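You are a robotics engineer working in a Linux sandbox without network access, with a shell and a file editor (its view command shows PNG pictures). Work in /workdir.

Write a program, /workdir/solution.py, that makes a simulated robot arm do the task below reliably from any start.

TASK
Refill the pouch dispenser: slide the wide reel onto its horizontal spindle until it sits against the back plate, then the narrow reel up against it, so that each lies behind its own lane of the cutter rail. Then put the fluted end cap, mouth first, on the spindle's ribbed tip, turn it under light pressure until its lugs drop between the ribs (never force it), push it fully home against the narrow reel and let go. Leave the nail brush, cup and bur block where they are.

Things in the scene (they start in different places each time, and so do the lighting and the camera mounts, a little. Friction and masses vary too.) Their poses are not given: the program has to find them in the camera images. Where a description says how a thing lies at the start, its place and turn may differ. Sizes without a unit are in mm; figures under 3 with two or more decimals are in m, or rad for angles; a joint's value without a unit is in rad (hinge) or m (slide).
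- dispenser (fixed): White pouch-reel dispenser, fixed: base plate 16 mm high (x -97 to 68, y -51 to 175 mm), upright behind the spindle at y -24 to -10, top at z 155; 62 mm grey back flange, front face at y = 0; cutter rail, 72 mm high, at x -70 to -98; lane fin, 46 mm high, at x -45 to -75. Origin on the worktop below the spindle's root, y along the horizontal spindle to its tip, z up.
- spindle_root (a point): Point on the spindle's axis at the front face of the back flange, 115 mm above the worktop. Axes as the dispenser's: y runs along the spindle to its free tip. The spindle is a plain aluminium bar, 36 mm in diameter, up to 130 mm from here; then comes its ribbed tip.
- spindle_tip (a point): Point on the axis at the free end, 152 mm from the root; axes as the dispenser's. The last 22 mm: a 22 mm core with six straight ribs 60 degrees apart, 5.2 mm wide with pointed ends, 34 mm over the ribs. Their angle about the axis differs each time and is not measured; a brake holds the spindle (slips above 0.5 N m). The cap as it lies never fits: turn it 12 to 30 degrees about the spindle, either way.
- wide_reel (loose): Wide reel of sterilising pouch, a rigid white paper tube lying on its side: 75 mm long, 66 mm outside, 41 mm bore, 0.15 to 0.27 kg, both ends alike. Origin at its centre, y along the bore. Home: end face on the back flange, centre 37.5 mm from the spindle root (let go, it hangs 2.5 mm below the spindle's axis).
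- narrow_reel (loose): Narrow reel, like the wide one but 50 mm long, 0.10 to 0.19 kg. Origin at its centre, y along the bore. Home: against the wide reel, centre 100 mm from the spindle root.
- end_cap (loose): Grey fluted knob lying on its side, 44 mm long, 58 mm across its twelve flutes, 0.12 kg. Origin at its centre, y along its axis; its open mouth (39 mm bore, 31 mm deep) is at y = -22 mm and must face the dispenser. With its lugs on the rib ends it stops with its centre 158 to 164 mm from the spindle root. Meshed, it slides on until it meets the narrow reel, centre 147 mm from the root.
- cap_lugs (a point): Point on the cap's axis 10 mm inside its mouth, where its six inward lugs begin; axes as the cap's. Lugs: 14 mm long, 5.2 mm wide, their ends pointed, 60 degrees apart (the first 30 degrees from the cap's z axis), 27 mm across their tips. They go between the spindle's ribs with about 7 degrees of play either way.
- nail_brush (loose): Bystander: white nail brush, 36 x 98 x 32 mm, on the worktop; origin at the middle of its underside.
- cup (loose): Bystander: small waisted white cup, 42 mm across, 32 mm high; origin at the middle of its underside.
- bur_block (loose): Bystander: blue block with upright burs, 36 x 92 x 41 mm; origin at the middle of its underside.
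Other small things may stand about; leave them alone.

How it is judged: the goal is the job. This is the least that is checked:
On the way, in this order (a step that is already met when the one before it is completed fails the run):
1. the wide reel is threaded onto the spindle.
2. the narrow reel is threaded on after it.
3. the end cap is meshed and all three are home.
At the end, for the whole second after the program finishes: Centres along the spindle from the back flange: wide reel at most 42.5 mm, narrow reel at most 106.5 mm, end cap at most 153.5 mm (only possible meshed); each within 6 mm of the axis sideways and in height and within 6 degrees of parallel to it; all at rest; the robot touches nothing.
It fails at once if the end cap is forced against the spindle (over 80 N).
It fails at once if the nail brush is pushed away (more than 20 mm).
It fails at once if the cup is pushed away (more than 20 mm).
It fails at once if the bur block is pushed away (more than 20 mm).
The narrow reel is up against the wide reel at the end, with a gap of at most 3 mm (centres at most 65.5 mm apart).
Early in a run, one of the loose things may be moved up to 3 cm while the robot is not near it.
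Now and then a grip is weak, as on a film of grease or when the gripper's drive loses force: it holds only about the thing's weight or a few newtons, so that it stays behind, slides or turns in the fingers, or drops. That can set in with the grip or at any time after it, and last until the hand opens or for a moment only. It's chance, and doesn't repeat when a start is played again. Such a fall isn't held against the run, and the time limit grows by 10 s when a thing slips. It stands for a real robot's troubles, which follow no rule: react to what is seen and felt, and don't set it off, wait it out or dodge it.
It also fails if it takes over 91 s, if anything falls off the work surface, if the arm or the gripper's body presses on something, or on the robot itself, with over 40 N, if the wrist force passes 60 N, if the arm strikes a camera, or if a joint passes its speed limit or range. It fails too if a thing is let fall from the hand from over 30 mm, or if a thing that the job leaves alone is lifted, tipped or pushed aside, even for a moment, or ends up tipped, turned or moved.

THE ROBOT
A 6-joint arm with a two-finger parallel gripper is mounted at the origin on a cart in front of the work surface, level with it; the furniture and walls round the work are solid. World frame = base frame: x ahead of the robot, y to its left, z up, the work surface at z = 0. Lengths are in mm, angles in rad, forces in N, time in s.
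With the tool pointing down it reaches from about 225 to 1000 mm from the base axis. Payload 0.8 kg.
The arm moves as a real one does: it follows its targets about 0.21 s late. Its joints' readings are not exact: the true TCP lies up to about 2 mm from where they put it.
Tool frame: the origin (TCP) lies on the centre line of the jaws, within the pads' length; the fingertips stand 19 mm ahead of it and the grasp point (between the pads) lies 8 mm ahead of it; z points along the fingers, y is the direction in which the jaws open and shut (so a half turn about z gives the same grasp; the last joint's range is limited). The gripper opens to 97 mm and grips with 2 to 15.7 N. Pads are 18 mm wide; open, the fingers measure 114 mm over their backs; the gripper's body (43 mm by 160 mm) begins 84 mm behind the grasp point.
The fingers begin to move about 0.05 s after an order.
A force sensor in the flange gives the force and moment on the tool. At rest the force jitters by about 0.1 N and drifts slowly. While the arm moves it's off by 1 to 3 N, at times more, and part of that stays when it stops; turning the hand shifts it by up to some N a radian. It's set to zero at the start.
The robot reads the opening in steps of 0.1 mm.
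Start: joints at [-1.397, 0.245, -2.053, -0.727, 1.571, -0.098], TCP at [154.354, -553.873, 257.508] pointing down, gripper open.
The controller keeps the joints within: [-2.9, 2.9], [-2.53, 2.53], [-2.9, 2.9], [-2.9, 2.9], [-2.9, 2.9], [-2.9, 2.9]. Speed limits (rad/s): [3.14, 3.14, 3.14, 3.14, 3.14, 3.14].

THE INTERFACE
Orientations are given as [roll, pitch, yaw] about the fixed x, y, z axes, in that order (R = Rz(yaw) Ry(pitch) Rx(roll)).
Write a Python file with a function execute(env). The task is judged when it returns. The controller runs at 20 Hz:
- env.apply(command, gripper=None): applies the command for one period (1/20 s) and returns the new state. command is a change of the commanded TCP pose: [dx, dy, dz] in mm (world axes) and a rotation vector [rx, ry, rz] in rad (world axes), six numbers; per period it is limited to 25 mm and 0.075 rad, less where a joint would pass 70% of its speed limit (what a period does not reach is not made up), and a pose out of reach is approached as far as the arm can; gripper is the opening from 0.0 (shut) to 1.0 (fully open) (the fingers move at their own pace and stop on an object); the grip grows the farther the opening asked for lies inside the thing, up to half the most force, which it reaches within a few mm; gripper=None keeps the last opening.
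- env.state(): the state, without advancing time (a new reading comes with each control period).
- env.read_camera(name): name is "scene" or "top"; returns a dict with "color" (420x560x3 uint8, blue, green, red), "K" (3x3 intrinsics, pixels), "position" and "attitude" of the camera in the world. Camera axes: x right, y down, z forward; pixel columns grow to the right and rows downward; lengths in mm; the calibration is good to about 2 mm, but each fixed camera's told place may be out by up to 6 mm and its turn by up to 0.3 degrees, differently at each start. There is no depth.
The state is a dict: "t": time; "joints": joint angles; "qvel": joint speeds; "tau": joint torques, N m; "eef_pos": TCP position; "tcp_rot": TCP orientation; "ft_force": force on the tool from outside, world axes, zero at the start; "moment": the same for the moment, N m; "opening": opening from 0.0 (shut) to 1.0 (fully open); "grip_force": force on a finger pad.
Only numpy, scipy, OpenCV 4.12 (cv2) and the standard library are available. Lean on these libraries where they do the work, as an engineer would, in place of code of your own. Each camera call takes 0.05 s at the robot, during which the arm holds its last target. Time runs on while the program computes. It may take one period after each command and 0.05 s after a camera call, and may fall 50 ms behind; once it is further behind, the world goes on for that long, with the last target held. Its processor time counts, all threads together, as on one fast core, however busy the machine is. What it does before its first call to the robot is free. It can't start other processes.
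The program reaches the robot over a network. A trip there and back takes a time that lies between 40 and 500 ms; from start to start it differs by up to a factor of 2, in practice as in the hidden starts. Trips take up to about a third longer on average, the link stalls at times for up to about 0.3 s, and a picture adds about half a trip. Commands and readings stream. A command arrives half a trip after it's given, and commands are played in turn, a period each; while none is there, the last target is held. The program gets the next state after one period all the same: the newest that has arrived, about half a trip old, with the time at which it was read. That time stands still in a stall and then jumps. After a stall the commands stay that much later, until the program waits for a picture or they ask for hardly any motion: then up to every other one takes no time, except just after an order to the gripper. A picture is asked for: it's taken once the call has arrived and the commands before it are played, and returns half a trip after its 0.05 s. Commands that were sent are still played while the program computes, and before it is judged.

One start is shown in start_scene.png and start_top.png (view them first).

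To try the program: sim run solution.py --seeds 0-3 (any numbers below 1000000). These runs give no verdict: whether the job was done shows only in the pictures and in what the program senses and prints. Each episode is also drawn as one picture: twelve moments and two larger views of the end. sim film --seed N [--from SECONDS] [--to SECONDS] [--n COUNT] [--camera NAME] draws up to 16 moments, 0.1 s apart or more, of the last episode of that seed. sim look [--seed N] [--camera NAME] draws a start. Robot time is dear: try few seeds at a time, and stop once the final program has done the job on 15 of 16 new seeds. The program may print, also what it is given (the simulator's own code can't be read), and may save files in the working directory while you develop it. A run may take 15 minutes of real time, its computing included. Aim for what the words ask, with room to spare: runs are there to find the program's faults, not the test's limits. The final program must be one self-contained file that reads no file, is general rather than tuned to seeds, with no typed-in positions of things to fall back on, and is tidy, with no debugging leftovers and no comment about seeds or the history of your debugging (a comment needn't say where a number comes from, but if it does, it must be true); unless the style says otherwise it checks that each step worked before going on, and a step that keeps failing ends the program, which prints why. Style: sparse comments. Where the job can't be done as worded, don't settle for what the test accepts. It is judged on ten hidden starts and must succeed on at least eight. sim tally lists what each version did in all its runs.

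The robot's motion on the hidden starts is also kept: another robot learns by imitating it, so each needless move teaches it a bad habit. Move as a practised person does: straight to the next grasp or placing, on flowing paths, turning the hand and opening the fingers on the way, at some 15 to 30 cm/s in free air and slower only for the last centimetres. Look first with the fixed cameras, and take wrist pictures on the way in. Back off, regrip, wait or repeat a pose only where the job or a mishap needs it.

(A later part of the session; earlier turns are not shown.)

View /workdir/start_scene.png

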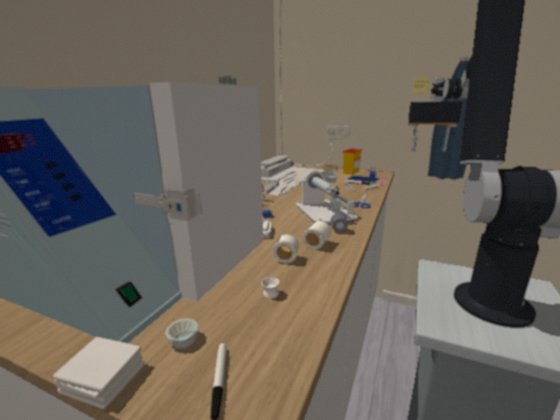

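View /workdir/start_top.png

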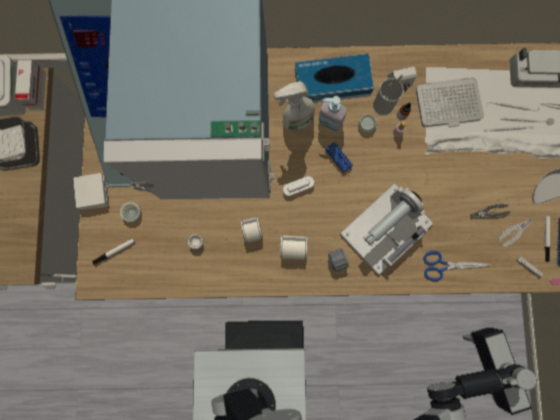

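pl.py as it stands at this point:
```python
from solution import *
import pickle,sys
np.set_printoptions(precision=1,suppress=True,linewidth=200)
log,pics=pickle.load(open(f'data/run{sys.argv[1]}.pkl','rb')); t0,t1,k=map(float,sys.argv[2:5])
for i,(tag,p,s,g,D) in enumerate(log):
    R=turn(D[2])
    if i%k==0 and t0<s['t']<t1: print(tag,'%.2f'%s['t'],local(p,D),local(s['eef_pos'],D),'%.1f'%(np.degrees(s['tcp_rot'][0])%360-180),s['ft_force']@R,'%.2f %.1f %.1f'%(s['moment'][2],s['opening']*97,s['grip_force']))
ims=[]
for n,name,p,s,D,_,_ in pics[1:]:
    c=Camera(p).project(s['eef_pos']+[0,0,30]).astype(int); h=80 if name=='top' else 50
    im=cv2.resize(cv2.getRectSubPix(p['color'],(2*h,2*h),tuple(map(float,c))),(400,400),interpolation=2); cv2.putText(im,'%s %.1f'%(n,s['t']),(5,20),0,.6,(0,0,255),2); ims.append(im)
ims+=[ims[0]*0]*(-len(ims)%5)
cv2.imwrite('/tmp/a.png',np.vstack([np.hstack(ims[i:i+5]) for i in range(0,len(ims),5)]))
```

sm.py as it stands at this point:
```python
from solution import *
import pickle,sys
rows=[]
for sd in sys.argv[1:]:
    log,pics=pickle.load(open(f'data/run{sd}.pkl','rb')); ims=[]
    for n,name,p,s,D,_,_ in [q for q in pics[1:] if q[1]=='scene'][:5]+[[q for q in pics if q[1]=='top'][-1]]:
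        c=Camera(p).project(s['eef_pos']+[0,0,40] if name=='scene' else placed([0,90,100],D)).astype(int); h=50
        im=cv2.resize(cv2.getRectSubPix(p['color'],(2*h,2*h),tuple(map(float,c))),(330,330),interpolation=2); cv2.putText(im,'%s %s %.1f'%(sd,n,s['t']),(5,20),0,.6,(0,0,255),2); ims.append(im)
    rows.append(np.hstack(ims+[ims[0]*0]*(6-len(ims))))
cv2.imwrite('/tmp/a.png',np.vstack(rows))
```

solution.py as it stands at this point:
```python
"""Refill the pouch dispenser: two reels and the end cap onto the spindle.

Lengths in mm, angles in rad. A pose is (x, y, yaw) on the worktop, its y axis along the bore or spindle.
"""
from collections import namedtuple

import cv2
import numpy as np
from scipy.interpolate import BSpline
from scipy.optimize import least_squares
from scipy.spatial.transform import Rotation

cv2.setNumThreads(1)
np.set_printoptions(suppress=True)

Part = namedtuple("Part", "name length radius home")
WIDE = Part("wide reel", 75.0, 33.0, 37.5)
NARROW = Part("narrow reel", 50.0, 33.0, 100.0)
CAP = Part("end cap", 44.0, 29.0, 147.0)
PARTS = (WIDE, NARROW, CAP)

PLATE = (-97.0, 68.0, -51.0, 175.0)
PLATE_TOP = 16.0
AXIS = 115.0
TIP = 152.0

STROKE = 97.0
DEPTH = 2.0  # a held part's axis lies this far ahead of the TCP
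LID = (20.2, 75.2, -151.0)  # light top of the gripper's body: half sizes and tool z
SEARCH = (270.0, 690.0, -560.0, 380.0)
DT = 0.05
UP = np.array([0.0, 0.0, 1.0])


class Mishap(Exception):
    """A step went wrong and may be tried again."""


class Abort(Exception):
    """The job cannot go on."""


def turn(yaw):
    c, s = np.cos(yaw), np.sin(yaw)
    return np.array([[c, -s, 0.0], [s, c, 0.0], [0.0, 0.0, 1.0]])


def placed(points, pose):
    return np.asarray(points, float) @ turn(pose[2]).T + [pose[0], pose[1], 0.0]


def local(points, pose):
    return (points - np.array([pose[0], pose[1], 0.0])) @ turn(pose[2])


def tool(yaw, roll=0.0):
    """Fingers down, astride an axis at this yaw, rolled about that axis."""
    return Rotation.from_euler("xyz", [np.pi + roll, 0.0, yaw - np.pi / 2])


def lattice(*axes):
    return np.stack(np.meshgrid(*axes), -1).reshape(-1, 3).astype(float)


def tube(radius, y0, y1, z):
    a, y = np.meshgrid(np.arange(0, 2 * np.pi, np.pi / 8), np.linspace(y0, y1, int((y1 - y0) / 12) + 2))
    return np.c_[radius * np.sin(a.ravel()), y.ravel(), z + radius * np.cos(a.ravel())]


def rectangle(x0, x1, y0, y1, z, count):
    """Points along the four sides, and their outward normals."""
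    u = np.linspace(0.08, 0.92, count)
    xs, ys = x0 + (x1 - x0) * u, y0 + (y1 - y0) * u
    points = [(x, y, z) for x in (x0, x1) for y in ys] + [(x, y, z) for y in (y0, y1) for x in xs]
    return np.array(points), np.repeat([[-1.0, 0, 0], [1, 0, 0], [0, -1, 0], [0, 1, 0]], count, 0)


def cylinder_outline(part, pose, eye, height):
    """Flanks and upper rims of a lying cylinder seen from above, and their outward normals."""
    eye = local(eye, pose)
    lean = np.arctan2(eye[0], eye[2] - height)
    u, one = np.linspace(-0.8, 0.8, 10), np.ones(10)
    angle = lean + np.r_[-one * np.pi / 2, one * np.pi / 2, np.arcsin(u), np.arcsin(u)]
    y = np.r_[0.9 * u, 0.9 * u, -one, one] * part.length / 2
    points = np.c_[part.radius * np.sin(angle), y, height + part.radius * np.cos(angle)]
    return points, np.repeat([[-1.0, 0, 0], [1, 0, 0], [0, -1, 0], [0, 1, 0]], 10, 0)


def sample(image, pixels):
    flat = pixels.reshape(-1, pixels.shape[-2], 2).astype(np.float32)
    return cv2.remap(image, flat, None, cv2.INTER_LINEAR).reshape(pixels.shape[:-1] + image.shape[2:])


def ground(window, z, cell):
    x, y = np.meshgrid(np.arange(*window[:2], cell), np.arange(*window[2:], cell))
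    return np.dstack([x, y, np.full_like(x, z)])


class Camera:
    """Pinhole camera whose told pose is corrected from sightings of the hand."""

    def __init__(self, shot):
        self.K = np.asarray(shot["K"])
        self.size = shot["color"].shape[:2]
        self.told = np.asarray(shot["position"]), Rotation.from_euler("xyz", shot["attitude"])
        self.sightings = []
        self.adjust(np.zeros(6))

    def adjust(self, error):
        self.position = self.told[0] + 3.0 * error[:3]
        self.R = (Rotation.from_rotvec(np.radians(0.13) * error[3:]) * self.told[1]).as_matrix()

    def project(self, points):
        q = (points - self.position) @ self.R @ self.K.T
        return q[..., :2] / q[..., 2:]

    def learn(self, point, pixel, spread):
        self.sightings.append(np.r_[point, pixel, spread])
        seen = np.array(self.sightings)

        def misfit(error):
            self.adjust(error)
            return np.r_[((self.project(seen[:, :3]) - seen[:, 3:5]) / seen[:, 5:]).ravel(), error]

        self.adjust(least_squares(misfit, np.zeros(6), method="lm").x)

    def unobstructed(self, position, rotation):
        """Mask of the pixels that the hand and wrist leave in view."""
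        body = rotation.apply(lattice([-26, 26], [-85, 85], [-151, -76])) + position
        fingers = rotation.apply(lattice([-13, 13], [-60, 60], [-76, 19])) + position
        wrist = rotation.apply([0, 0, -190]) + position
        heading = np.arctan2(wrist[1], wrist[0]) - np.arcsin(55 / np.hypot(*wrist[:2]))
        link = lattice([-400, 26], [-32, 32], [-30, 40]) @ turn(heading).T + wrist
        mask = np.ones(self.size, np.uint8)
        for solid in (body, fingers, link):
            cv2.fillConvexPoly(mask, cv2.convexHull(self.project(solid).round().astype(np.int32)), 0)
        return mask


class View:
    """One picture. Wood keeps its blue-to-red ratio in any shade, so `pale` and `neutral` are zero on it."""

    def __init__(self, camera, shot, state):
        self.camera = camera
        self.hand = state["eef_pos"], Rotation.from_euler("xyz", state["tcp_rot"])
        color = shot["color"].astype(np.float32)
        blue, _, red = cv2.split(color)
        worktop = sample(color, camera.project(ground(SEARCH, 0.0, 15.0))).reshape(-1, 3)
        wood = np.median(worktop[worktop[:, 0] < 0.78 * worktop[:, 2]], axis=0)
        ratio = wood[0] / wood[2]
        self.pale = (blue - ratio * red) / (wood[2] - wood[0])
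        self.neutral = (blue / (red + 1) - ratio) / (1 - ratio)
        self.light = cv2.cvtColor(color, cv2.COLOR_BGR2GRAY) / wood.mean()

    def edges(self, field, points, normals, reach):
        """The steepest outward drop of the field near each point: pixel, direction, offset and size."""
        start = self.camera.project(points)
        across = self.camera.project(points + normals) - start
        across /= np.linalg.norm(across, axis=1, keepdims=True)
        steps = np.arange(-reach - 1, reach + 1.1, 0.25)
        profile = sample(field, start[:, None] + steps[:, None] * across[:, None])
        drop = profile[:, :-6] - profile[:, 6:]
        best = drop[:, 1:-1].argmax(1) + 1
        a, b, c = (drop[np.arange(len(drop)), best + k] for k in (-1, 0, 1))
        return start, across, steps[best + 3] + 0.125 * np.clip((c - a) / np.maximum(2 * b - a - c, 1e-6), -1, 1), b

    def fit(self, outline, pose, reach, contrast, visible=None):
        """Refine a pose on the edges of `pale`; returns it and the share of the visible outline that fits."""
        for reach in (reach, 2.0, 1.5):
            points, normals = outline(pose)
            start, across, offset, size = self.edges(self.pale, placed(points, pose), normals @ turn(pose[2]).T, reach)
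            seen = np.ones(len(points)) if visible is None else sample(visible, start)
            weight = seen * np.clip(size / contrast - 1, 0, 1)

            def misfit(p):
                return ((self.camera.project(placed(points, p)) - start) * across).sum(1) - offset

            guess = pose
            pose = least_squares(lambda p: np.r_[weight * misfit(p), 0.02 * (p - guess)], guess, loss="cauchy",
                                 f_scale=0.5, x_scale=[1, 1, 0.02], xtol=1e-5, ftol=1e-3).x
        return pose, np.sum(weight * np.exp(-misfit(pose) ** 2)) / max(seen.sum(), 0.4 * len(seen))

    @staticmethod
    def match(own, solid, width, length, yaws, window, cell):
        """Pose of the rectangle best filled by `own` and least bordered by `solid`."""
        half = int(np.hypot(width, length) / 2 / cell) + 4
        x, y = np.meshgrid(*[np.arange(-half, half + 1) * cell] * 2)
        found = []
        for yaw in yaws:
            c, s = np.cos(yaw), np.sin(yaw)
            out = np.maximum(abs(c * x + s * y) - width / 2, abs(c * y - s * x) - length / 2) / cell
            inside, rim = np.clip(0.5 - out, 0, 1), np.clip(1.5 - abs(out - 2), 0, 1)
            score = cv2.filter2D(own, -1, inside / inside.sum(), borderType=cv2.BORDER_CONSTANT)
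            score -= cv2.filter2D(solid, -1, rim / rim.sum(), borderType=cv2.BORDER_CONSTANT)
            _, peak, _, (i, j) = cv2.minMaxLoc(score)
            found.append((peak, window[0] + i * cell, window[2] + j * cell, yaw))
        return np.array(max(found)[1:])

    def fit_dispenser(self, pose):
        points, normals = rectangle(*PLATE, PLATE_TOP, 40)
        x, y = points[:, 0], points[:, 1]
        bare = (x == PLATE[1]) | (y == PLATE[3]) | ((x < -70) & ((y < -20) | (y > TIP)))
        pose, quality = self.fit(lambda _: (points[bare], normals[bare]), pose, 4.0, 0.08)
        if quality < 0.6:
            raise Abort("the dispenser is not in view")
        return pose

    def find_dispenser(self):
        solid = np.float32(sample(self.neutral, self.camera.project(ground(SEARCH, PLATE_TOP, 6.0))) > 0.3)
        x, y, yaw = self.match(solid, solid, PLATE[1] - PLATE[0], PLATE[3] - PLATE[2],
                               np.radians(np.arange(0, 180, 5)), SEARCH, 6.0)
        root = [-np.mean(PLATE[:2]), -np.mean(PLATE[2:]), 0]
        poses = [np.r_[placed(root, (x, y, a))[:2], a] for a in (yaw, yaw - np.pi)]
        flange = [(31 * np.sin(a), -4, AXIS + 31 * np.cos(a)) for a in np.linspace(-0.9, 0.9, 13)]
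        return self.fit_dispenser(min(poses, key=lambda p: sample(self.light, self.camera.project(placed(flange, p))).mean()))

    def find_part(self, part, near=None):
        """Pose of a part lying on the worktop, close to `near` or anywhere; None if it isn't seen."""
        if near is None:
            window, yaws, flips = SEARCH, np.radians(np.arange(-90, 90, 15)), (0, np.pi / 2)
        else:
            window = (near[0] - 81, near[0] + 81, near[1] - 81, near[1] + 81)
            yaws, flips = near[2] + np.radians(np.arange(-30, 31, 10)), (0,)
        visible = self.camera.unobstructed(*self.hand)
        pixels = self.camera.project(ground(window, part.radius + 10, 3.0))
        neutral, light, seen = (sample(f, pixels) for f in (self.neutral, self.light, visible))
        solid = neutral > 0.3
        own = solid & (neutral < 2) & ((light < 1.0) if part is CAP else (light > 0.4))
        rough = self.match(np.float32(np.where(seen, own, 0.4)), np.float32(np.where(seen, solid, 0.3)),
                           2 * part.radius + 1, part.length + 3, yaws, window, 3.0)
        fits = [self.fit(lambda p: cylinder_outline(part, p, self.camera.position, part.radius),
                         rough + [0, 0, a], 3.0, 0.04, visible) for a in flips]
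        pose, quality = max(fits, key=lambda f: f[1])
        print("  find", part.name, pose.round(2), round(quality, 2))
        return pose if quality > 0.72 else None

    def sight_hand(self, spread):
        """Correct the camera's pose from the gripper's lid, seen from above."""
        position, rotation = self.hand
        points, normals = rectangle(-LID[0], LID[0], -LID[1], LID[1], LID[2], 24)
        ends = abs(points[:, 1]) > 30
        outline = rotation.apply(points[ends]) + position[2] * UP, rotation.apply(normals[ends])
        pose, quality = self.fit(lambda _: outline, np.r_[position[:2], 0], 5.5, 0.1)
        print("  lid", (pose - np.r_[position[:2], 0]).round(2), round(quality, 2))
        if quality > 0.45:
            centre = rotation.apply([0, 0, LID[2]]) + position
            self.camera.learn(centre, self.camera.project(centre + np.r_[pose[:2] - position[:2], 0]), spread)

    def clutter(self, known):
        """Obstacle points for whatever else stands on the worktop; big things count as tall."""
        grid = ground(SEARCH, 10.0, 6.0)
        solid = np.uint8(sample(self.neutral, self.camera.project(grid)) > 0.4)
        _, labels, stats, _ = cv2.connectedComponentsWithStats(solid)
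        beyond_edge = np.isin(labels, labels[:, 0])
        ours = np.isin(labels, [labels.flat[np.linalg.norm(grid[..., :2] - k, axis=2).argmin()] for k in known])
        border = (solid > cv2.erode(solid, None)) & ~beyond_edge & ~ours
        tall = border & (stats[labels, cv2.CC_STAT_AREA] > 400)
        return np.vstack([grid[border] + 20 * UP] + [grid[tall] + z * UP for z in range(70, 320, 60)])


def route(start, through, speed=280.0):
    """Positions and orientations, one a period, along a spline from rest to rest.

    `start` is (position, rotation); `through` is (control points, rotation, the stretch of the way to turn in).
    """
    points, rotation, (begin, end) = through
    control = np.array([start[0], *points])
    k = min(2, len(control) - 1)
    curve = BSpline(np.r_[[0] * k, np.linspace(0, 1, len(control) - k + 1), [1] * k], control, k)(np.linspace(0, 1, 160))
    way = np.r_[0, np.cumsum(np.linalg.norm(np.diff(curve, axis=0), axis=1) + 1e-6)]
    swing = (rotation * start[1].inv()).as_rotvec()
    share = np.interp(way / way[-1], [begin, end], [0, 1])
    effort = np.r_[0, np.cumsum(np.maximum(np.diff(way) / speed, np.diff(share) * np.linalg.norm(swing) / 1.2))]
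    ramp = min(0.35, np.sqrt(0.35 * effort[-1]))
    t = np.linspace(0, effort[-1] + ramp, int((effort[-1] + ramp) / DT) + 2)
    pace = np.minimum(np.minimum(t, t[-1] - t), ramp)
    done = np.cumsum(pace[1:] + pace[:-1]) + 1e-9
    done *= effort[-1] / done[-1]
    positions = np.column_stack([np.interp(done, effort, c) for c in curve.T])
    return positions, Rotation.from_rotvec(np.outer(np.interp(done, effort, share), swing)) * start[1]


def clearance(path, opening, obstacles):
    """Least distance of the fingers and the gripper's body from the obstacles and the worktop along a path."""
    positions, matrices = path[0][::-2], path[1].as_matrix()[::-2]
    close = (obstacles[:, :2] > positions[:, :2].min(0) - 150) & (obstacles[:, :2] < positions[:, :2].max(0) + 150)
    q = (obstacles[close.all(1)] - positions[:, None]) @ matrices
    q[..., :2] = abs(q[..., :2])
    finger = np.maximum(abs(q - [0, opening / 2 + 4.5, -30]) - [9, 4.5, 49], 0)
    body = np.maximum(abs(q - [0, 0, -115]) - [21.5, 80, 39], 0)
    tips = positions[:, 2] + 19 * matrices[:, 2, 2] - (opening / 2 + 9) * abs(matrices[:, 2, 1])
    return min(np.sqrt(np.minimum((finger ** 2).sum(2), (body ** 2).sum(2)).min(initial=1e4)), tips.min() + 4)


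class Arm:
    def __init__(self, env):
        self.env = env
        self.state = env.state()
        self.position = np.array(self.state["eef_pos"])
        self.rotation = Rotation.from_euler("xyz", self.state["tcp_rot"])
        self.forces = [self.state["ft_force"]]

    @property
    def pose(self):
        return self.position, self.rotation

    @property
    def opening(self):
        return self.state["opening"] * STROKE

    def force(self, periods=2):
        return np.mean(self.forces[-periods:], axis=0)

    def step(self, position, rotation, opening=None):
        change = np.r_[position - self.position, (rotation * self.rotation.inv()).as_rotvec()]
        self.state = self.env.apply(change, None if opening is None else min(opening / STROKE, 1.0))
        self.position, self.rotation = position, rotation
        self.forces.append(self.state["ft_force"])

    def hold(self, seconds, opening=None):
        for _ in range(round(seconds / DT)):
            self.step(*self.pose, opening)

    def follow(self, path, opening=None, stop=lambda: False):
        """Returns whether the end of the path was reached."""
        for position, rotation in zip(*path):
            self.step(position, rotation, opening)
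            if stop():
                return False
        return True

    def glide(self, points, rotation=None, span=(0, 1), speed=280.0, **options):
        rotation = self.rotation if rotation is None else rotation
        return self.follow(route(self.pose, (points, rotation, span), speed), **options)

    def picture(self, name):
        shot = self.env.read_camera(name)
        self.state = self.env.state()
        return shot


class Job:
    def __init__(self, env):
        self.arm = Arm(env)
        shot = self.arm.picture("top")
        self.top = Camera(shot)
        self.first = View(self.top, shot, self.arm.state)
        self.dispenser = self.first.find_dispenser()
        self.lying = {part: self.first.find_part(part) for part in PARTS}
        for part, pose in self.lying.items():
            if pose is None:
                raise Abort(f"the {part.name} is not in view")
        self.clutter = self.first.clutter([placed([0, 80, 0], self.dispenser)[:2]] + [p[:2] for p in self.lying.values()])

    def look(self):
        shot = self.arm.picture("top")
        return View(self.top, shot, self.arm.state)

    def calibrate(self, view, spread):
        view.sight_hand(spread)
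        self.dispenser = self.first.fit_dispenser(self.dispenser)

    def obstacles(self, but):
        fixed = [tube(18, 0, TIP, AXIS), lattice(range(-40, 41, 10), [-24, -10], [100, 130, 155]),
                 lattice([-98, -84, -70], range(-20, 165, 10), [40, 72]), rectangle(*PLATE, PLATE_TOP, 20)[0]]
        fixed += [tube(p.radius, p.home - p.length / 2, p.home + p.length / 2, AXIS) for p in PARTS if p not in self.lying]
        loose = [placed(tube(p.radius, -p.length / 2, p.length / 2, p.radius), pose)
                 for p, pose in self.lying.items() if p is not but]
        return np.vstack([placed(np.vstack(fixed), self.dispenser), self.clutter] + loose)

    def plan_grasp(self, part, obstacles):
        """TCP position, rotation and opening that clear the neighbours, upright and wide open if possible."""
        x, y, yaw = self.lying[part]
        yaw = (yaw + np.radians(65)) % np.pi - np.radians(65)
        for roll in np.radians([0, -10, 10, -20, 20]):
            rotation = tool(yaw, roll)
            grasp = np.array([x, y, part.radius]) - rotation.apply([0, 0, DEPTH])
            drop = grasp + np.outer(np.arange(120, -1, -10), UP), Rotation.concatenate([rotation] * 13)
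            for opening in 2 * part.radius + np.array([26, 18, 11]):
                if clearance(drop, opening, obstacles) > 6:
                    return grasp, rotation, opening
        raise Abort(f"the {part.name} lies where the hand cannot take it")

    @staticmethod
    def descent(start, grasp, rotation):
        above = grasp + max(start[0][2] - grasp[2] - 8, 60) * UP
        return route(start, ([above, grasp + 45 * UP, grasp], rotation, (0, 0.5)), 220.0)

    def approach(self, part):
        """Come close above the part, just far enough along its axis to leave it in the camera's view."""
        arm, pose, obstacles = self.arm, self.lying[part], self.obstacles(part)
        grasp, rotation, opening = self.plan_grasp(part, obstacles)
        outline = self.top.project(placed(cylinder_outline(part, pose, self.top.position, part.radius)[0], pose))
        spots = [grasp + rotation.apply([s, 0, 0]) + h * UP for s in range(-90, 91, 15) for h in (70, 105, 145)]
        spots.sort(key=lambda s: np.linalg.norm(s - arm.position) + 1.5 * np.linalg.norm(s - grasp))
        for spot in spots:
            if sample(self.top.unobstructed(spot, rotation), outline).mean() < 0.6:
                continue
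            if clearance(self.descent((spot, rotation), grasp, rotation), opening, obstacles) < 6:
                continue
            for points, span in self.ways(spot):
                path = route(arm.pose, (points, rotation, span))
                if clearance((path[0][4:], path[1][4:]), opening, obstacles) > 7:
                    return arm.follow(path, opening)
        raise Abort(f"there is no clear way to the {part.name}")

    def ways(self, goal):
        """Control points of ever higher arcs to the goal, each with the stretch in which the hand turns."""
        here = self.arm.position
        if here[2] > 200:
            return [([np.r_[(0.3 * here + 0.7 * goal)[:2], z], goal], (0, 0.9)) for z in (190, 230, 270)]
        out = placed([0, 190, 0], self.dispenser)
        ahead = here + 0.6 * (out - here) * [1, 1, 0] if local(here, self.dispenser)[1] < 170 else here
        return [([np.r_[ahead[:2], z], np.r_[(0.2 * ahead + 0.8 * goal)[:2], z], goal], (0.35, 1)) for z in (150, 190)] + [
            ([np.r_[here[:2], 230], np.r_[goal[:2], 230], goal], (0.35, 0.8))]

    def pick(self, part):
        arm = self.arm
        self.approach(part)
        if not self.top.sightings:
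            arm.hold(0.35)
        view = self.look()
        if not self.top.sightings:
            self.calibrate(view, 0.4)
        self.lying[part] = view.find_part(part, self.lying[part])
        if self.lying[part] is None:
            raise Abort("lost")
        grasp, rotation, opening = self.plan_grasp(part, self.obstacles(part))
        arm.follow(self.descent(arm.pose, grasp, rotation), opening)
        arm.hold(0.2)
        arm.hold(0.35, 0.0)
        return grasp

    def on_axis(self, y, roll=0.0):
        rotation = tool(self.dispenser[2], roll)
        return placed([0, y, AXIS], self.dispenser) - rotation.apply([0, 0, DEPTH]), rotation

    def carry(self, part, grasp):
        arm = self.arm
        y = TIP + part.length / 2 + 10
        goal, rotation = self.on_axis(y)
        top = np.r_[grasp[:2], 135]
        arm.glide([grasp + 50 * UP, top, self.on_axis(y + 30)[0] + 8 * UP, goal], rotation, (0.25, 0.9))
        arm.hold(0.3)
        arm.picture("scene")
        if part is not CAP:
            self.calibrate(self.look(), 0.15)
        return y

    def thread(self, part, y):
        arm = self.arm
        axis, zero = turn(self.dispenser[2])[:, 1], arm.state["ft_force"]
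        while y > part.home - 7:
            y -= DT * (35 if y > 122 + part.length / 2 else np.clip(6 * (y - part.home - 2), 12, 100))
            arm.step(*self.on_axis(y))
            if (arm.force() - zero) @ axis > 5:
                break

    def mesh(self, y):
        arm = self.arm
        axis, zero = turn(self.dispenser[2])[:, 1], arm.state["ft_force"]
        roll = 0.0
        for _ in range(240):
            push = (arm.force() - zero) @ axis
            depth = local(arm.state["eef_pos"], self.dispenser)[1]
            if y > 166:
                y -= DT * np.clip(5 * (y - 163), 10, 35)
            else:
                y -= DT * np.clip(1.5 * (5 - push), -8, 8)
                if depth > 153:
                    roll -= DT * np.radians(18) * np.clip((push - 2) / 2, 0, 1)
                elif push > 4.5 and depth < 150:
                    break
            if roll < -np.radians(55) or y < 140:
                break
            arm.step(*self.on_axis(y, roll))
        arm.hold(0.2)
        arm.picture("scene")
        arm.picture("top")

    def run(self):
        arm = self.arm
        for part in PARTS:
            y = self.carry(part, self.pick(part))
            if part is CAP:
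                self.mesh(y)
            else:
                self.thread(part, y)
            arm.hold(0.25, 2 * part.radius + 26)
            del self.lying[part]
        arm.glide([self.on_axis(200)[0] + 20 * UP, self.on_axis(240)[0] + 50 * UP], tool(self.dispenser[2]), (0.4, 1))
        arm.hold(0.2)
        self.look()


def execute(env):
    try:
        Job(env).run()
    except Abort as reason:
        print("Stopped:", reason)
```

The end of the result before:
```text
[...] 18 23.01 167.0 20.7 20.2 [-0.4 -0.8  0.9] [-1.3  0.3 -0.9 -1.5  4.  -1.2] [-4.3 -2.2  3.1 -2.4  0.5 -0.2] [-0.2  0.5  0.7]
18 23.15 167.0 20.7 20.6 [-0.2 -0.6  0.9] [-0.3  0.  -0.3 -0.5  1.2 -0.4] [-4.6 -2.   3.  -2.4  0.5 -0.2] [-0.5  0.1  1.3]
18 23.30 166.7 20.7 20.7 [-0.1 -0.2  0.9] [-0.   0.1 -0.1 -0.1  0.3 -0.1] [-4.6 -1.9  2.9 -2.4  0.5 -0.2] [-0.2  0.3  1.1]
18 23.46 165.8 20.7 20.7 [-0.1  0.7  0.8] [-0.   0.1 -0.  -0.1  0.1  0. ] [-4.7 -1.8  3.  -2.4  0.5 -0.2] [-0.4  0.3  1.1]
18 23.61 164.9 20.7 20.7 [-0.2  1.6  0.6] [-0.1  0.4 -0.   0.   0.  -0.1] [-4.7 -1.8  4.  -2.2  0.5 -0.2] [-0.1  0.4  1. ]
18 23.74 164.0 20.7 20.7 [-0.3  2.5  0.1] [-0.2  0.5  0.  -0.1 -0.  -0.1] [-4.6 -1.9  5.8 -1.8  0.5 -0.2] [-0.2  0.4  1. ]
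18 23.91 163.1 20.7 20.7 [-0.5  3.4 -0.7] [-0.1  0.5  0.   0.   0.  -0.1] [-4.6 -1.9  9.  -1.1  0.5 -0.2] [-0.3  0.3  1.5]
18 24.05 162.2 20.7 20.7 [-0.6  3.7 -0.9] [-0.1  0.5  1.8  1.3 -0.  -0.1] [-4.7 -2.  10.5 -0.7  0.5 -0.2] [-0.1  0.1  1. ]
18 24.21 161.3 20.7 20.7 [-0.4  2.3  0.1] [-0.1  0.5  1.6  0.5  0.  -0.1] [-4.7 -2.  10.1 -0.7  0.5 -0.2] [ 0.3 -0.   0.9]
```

```bash
cd /workdir; python3 - <<'E'
s=open('solution.py').read()
s=s.replace('''    def clutter(self, known):''','''    def sight_body(self):
        """Correct the camera's pose from the gripper's black body, seen from the side."""
        position, rotation = self.hand
        near = 21.5 * np.sign(rotation.inv().apply(self.camera.position - position)[0])
        dark = -np.minimum(self.light, 0.8)

        def shift(points, normal):
            points = rotation.apply(points) + position
            _, across, offset, _ = self.edges(dark, points, rotation.apply(normal), 6.0)
            return across.mean(0), np.median(offset)

        found = [shift(lattice([near], np.r_[-70:-29:4, 30:71:4], [LID[2]]), [0, 0, -1])]
        for side in (-1, 1):
            beyond = side * rotation.inv().apply(self.camera.position - position)[1] > 80
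            found.append(shift(lattice([-near if beyond else near], [79 * side], range(-142, -104, 4)), [0, side, 0]))
        across, offset = zip(*found)
        moved = np.linalg.lstsq(across, offset, rcond=None)[0]
        print("  body", moved.round(2), np.round(offset, 2))
        centre = rotation.apply([0, 0, -120]) + position
        self.camera.learn(centre, self.camera.project(centre) + moved, 0.3)

    def end_face(self, part, centre, yaw):
        """How far sideways and up the near end of a part appears from where it should be, and how well it matches.

        A reel shows its brown bore in a white ring, the cap a light disc on its closed end.
        """
        frame = turn(yaw)
        face = centre + frame[:, 1] * part.length / 2
        x, z = np.meshgrid(np.arange(-48.0, 49), np.arange(-48.0, 49))
        pixels = self.camera.project(face + np.dstack([x, 0 * x, z]) @ frame.T)
        x, z = x[18:-18, 18:-18], z[18:-18, 18:-18]
        r = np.hypot(x, z)
        if part is CAP:
            patch, template, mask = sample(self.light, pixels), r < 11.5, r < 19
        else:
            eye = (self.camera.position - face) @ frame
            through = np.hypot(x - eye[0] / eye[1] * part.length, z - eye[2] / eye[1] * part.length) < 25
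            patch, template, mask = sample(self.neutral, pixels), r > 20.5, (r < 29) & ~(through & (r < 25))
        score = cv2.matchTemplate(patch, cv2.GaussianBlur(np.float32(template), (0, 0), 2.5), cv2.TM_CCOEFF_NORMED,
                                  mask=np.float32(mask))
        _, peak, _, place = cv2.minMaxLoc(np.nan_to_num(score, posinf=0, neginf=0))
        return np.array(place) - 18.0, peak

    def clutter(self, known):''')
open('solution.py','w').write(s)
E
cat > ti.py <<'E'
from solution import *
import pickle,sys,time
for sd in sys.argv[1:]:
    log,pics=pickle.load(open(f'data/run{sd}.pkl','rb')); cam=None; print(sd)
    for n,name,p,s,D,_,k in pics:
        if name!='scene': continue
        cam=cam or Camera(p); t=time.process_time(); v=View(cam,p,s)
        if n=='carry': v.sight_body()
        part=PARTS[3-k]
        print('     ',n,part.name,v.end_face(part,v.hand[0]+v.hand[1].apply([0,0,DEPTH]),D[2]),round(time.process_time()-t,3), local(s['eef_pos'],D).round(1))
E
python3 ti.py 0 1 2 6 11 14
```

```text
0
  body [1.69 0.71] [-0.66 -1.97  1.36]
      carry wide reel (array([-1., -3.]), 0.9753446578979492) 0.014 [  0.1 200.  118. ]
  body [-0.11 -0.06] [ 0.06  0.02 -0.18]
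      carry narrow reel (array([-1., -3.]), 0.9778125286102295) 0.009 [  0.7 188.3 118.2]
  body [0.33 0.04] [-0.03 -0.8  -0.14]
      carry end cap (array([-1., -2.]), 0.9878478050231934) 0.007 [  0.1 185.  117.8]
      mesh end cap (array([-3., -7.]), 0.9575634002685547) 0.004 [  0.7 149.6 116.6]
1
  body [-0.99  2.03] [-2.1   0.26 -2.03]
      carry wide reel (array([ 3., -1.]), 0.9879463315010071) 0.009 [  0.7 201.  117.7]
  body [-0.45  0.07] [-0.11 -0.25 -1.16]
      carry narrow reel (array([ 1., -1.]), 0.9866535067558289) 0.008 [  0.5 188.6 117.8]
  body [-0.03  0.07] [-0.07 -0.72 -0.8 ]
      carry end cap (array([2., 0.]), 0.9857649207115173) 0.009 [  0.7 185.2 118. ]
      mesh end cap (array([-1., -1.]), 0.9839026927947998) 0.005 [  1.6 144.9 118. ]
2
  body [0.04 3.19] [-3.18 -0.81 -0.79]
      carry wide reel (array([ 1., -3.]), 0.9900854229927063) 0.008 [  0.9 203.2 117.7]
  body [-0.34  0.1 ] [-0.13 -0.47 -1.15]
      carry narrow reel (array([ 0., -3.]), 0.9869070649147034) 0.008 [  0.3 188.8 117.8]
  body [-0.15  0.  ] [-0.01 -0.69 -0.98]
      carry end cap (array([ 0., -4.]), 0.9855917096138) 0.009 [ -0.1 185.3 117.7]
      mesh end cap (array([-5., -6.]), 0.934012770652771) 0.004 [  0.9 152.1 117.1]
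6
  body [-1.68 -0.78] [ 0.73  1.11 -2.15]
      carry wide reel (array([ 1., -2.]), 0.9871994853019714) 0.01 [  0.2 200.7 117.8]
  body [0.2 0.1] [-0.09 -0.46 -0.06]
      carry narrow reel (array([ 0., -3.]), 0.9856138825416565) 0.007 [ -0.1 189.1 117.7]
  body [-0.49 -0.07] [ 0.05  0.31 -0.66]
      carry end cap (array([ 1., -1.]), 0.989178478717804) 0.009 [  0.1 184.3 118.3]
      mesh end cap (array([-4., -4.]), 0.9881126880645752) 0.005 [  3.4 152.4 116.7]
11
  body [0.28 0.15] [-0.12 -1.34 -0.78]
      carry wide reel (array([-1., -2.]), 0.9861323833465576) 0.007 [  0.2 201.7 117.9]
  body [ 0.01 -0.03] [ 0.03 -1.14 -1.13]
      carry narrow reel (array([-2., -4.]), 0.9830880761146545) 0.006 [ -0.3 189.5 117.7]
  body [-0.04 -0.05] [ 0.05 -0.98 -1.07]
      carry end cap (array([ 0., -1.]), 0.9874403476715088) 0.006 [  0.1 184.3 118.1]
      mesh end cap (array([-2., -1.]), 0.9822309017181396) 0.004 [  2.  143.  117.4]
14
  body [-0.8   1.08] [-1.14  0.52 -1.25]
      carry wide reel (array([ 1., -2.]), 0.9788492918014526) 0.01 [  0.4 201.  117.7]
  body [-0.05 -0.05] [ 0.05 -0.56 -0.66]
      carry narrow reel (array([ 0., -2.]), 0.9807729125022888) 0.008 [  0.2 187.2 118.2]
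  body [-0.21 -0.11] [ 0.1  -0.15 -0.55]
      carry end cap (array([-3., -4.]), 0.9805164933204651) 0.009 [  0.4 185.  118.4]
      mesh end cap (array([-8., -8.]), 0.9524863958358765) 0.004 [  2.3 146.9 117.2]
```

```bash
cd /workdir; cat > tc.py <<'E'
from solution import *
import pickle,io,contextlib
X,Y=np.meshgrid(np.arange(-45,45,.25),np.arange(-45,45,.25)); acc=[]
def rect(v,p,img): return sample(img,v.camera.project(placed(np.dstack([X,Y,X*0+40]),p)))
def box(im):
    im=np.clip(im,0,255).astype('u1'); cv2.rectangle(im,(180-116,180-88),(180+116,180+88),(0,0,255),1); return im
for s in range(16):
    d=pickle.load(open(f'data/s{s}.pkl','rb')); sh=d['top'][0]; v=View(Camera(sh),sh,d['s'])
    with contextlib.redirect_stdout(io.StringIO()): p=v.find_part(CAP)
    acc.append((p[1],np.dstack([rect(v,p,v.pale)*250]*3)))
out=[box(np.mean([a for y,a in acc if lo<y<hi],0)) for lo,hi in((-300,-140),(-140,0),(0,300))]
for sd in (0,1,2,6,11,14):
    log,pics=pickle.load(open(f'data/run{sd}.pkl','rb'))
    n,name,sh,s,D,si,k=[q for q in pics if q[0]=='pick'][-1]; cam=Camera(sh); p=View(cam,pics[0][2],pics[0][3]).find_part(CAP)
    v=View(cam,sh,s); p=v.find_part(CAP,p); vis=rect(v,p,cam.unobstructed(*v.hand))
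    out.append(box(rect(v,p,sh['color'])*1.5+(1-vis[...,None])*np.array([60,0,0])))
cv2.imwrite('/tmp/a.png',np.vstack([np.hstack(out[i:i+3]) for i in (0,3,6)]))
E
python3 tc.py; python3 pl.py 14 22.5 25 2;  python3 tc.py >/dev/null
```

View /tmp/a.png

```text
  find end cap [ 452.43 -185.5    -0.03] 0.88
  find end cap [ 452.44 -185.21   -0.04] 0.88
  find end cap [483.2  -81.05   0.1 ] 0.92
  find end cap [483.45 -81.15   0.1 ] 0.92
  find end cap [447.36 104.06   0.38] 0.85
  find end cap [447.26 104.18   0.37] 0.86
  find end cap [511.32  -0.67   0.39] 0.83
  find end cap [511.42   0.13   0.36] 0.87
  find end cap [451.48 -23.56   0.52] 0.88
  find end cap [451.87 -23.26   0.51] 0.94
  find end cap [508.48  96.49   0.15] 0.84
  find end cap [494.66  99.71   0.12] 0.77
pick 22.70 [342.5 438.4 100. ] [345.3 437.5 108.2] 10.2 [ 1.  -0.4  0.2] -0.00 84.0 0.0
pick 22.80 [334.7 436.1  96.4] [345.3 437.9 105.4] 10.2 [ 0.9 -0.1  0.2] 0.01 84.0 0.0
pick 22.89 [324.  433.   87.1] [345.  438.2 103.9] 10.1 [ 0.4  0.4 -0.3] -0.01 84.0 0.0
pick 23.00 [323.5 432.8  67.2] [343.2 439.4 101.4] 9.3 [1.3 0.5 0.5] 0.01 84.0 0.0
pick 23.10 [323.5 432.8  49.5] [336.1 440.   94.8] 7.1 [1.8 1.2 0.2] 0.02 84.0 0.0
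pick 23.21 [323.5 432.8  37.7] [326.9 439.9  85.8] 4.0 [-0.1  1.7 -0.6] -0.01 84.0 0.0
pick 23.29 [323.5 432.8  31.7] [325.1 438.   77. ] 2.3 [-0.1  0.9  1.1] 0.00 84.0 0.0
pick 23.38 [323.5 432.8  31. ] [323.6 437.1  62.8] 0.9 [-0.7 -0.9 -0. ] 0.01 84.0 0.0
pick 23.50 [323.5 432.8  31. ] [321.9 437.4  46.1] -0.1 [-0.1  0.9 -0.2] 0.03 84.0 0.0
pick 23.60 [323.5 432.8  31. ] [321.8 436.6  37.4] -0.3 [ 0.6 -0.6 -1.1] 0.01 84.0 0.0
pick 23.69 [323.5 432.8  31. ] [322.3 435.2  33.9] -0.3 [ 0.4  0.3 -0.3] 0.01 84.0 0.0
pick 23.80 [323.5 432.8  31. ] [322.8 433.8  32.7] -0.1 [-0.6  0.7 -0.2] -0.00 81.6 0.0
pick 23.90 [323.5 432.8  31. ] [323.1 433.   32.4] -0.0 [-0.2  0.2  0.4] -0.01 69.1 0.0
carry 23.98 [323.5 432.8  34.9] [323.4 432.5  32.5] 0.0 [-1.   0.9  1.8] 0.01 58.2 7.8
carry 24.10 [323.5 432.8  46.6] [323.4 432.4  32.4] 0.0 [-1.6  2.   4.9] 0.02 58.2 7.8
carry 24.18 [323.5 432.8  66. ] [323.4 432.4  32.4] 0.0 [-2.   2.1  5.3] 0.04 58.2 7.8
carry 24.30 [323.5 432.8  92.4] [323.  432.7  32.5] -0.1 [-0.5 -0.3 -1. ] 0.01 58.2 7.8
carry 24.41 [317.7 428.9 117.1] [322.1 433.4  39.4] -0.6 [ 0.2  0.3 -1.1] 0.01 58.2 7.8
carry 24.50 [295.9 414.1 124.9] [322.3 433.3  53.6] -0.6 [ 0.8  1.1 -2. ] 0.01 58.2 7.8
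carry 24.58 [273.1 398.8 128.2] [321.9 433.5  70.7] -0.6 [ 0.1  0.6 -2.4] -0.00 58.2 7.8
carry 24.71 [250.3 383.3 129.8] [317.7 427.9  99.5] -0.2 [ 0.1  0.7 -1.7] -0.00 58.2 7.8
carry 24.77 [227.4 367.8 130.6] [311.7 419.6 112. ] 0.2 [ 1.5  1.6 -1.4] 0.02 58.2 7.8
carry 24.90 [204.6 352.4 130.8] [289.8 402.6 124.3] 0.4 [ 0.4  0.7 -0.5] 0.02 58.2 7.8
carry 24.98 [181.7 336.9 130.5] [273.5 391.9 127.5] 0.3 [ 2.1  0.6 -0.6] -0.01 58.2 7.8
```

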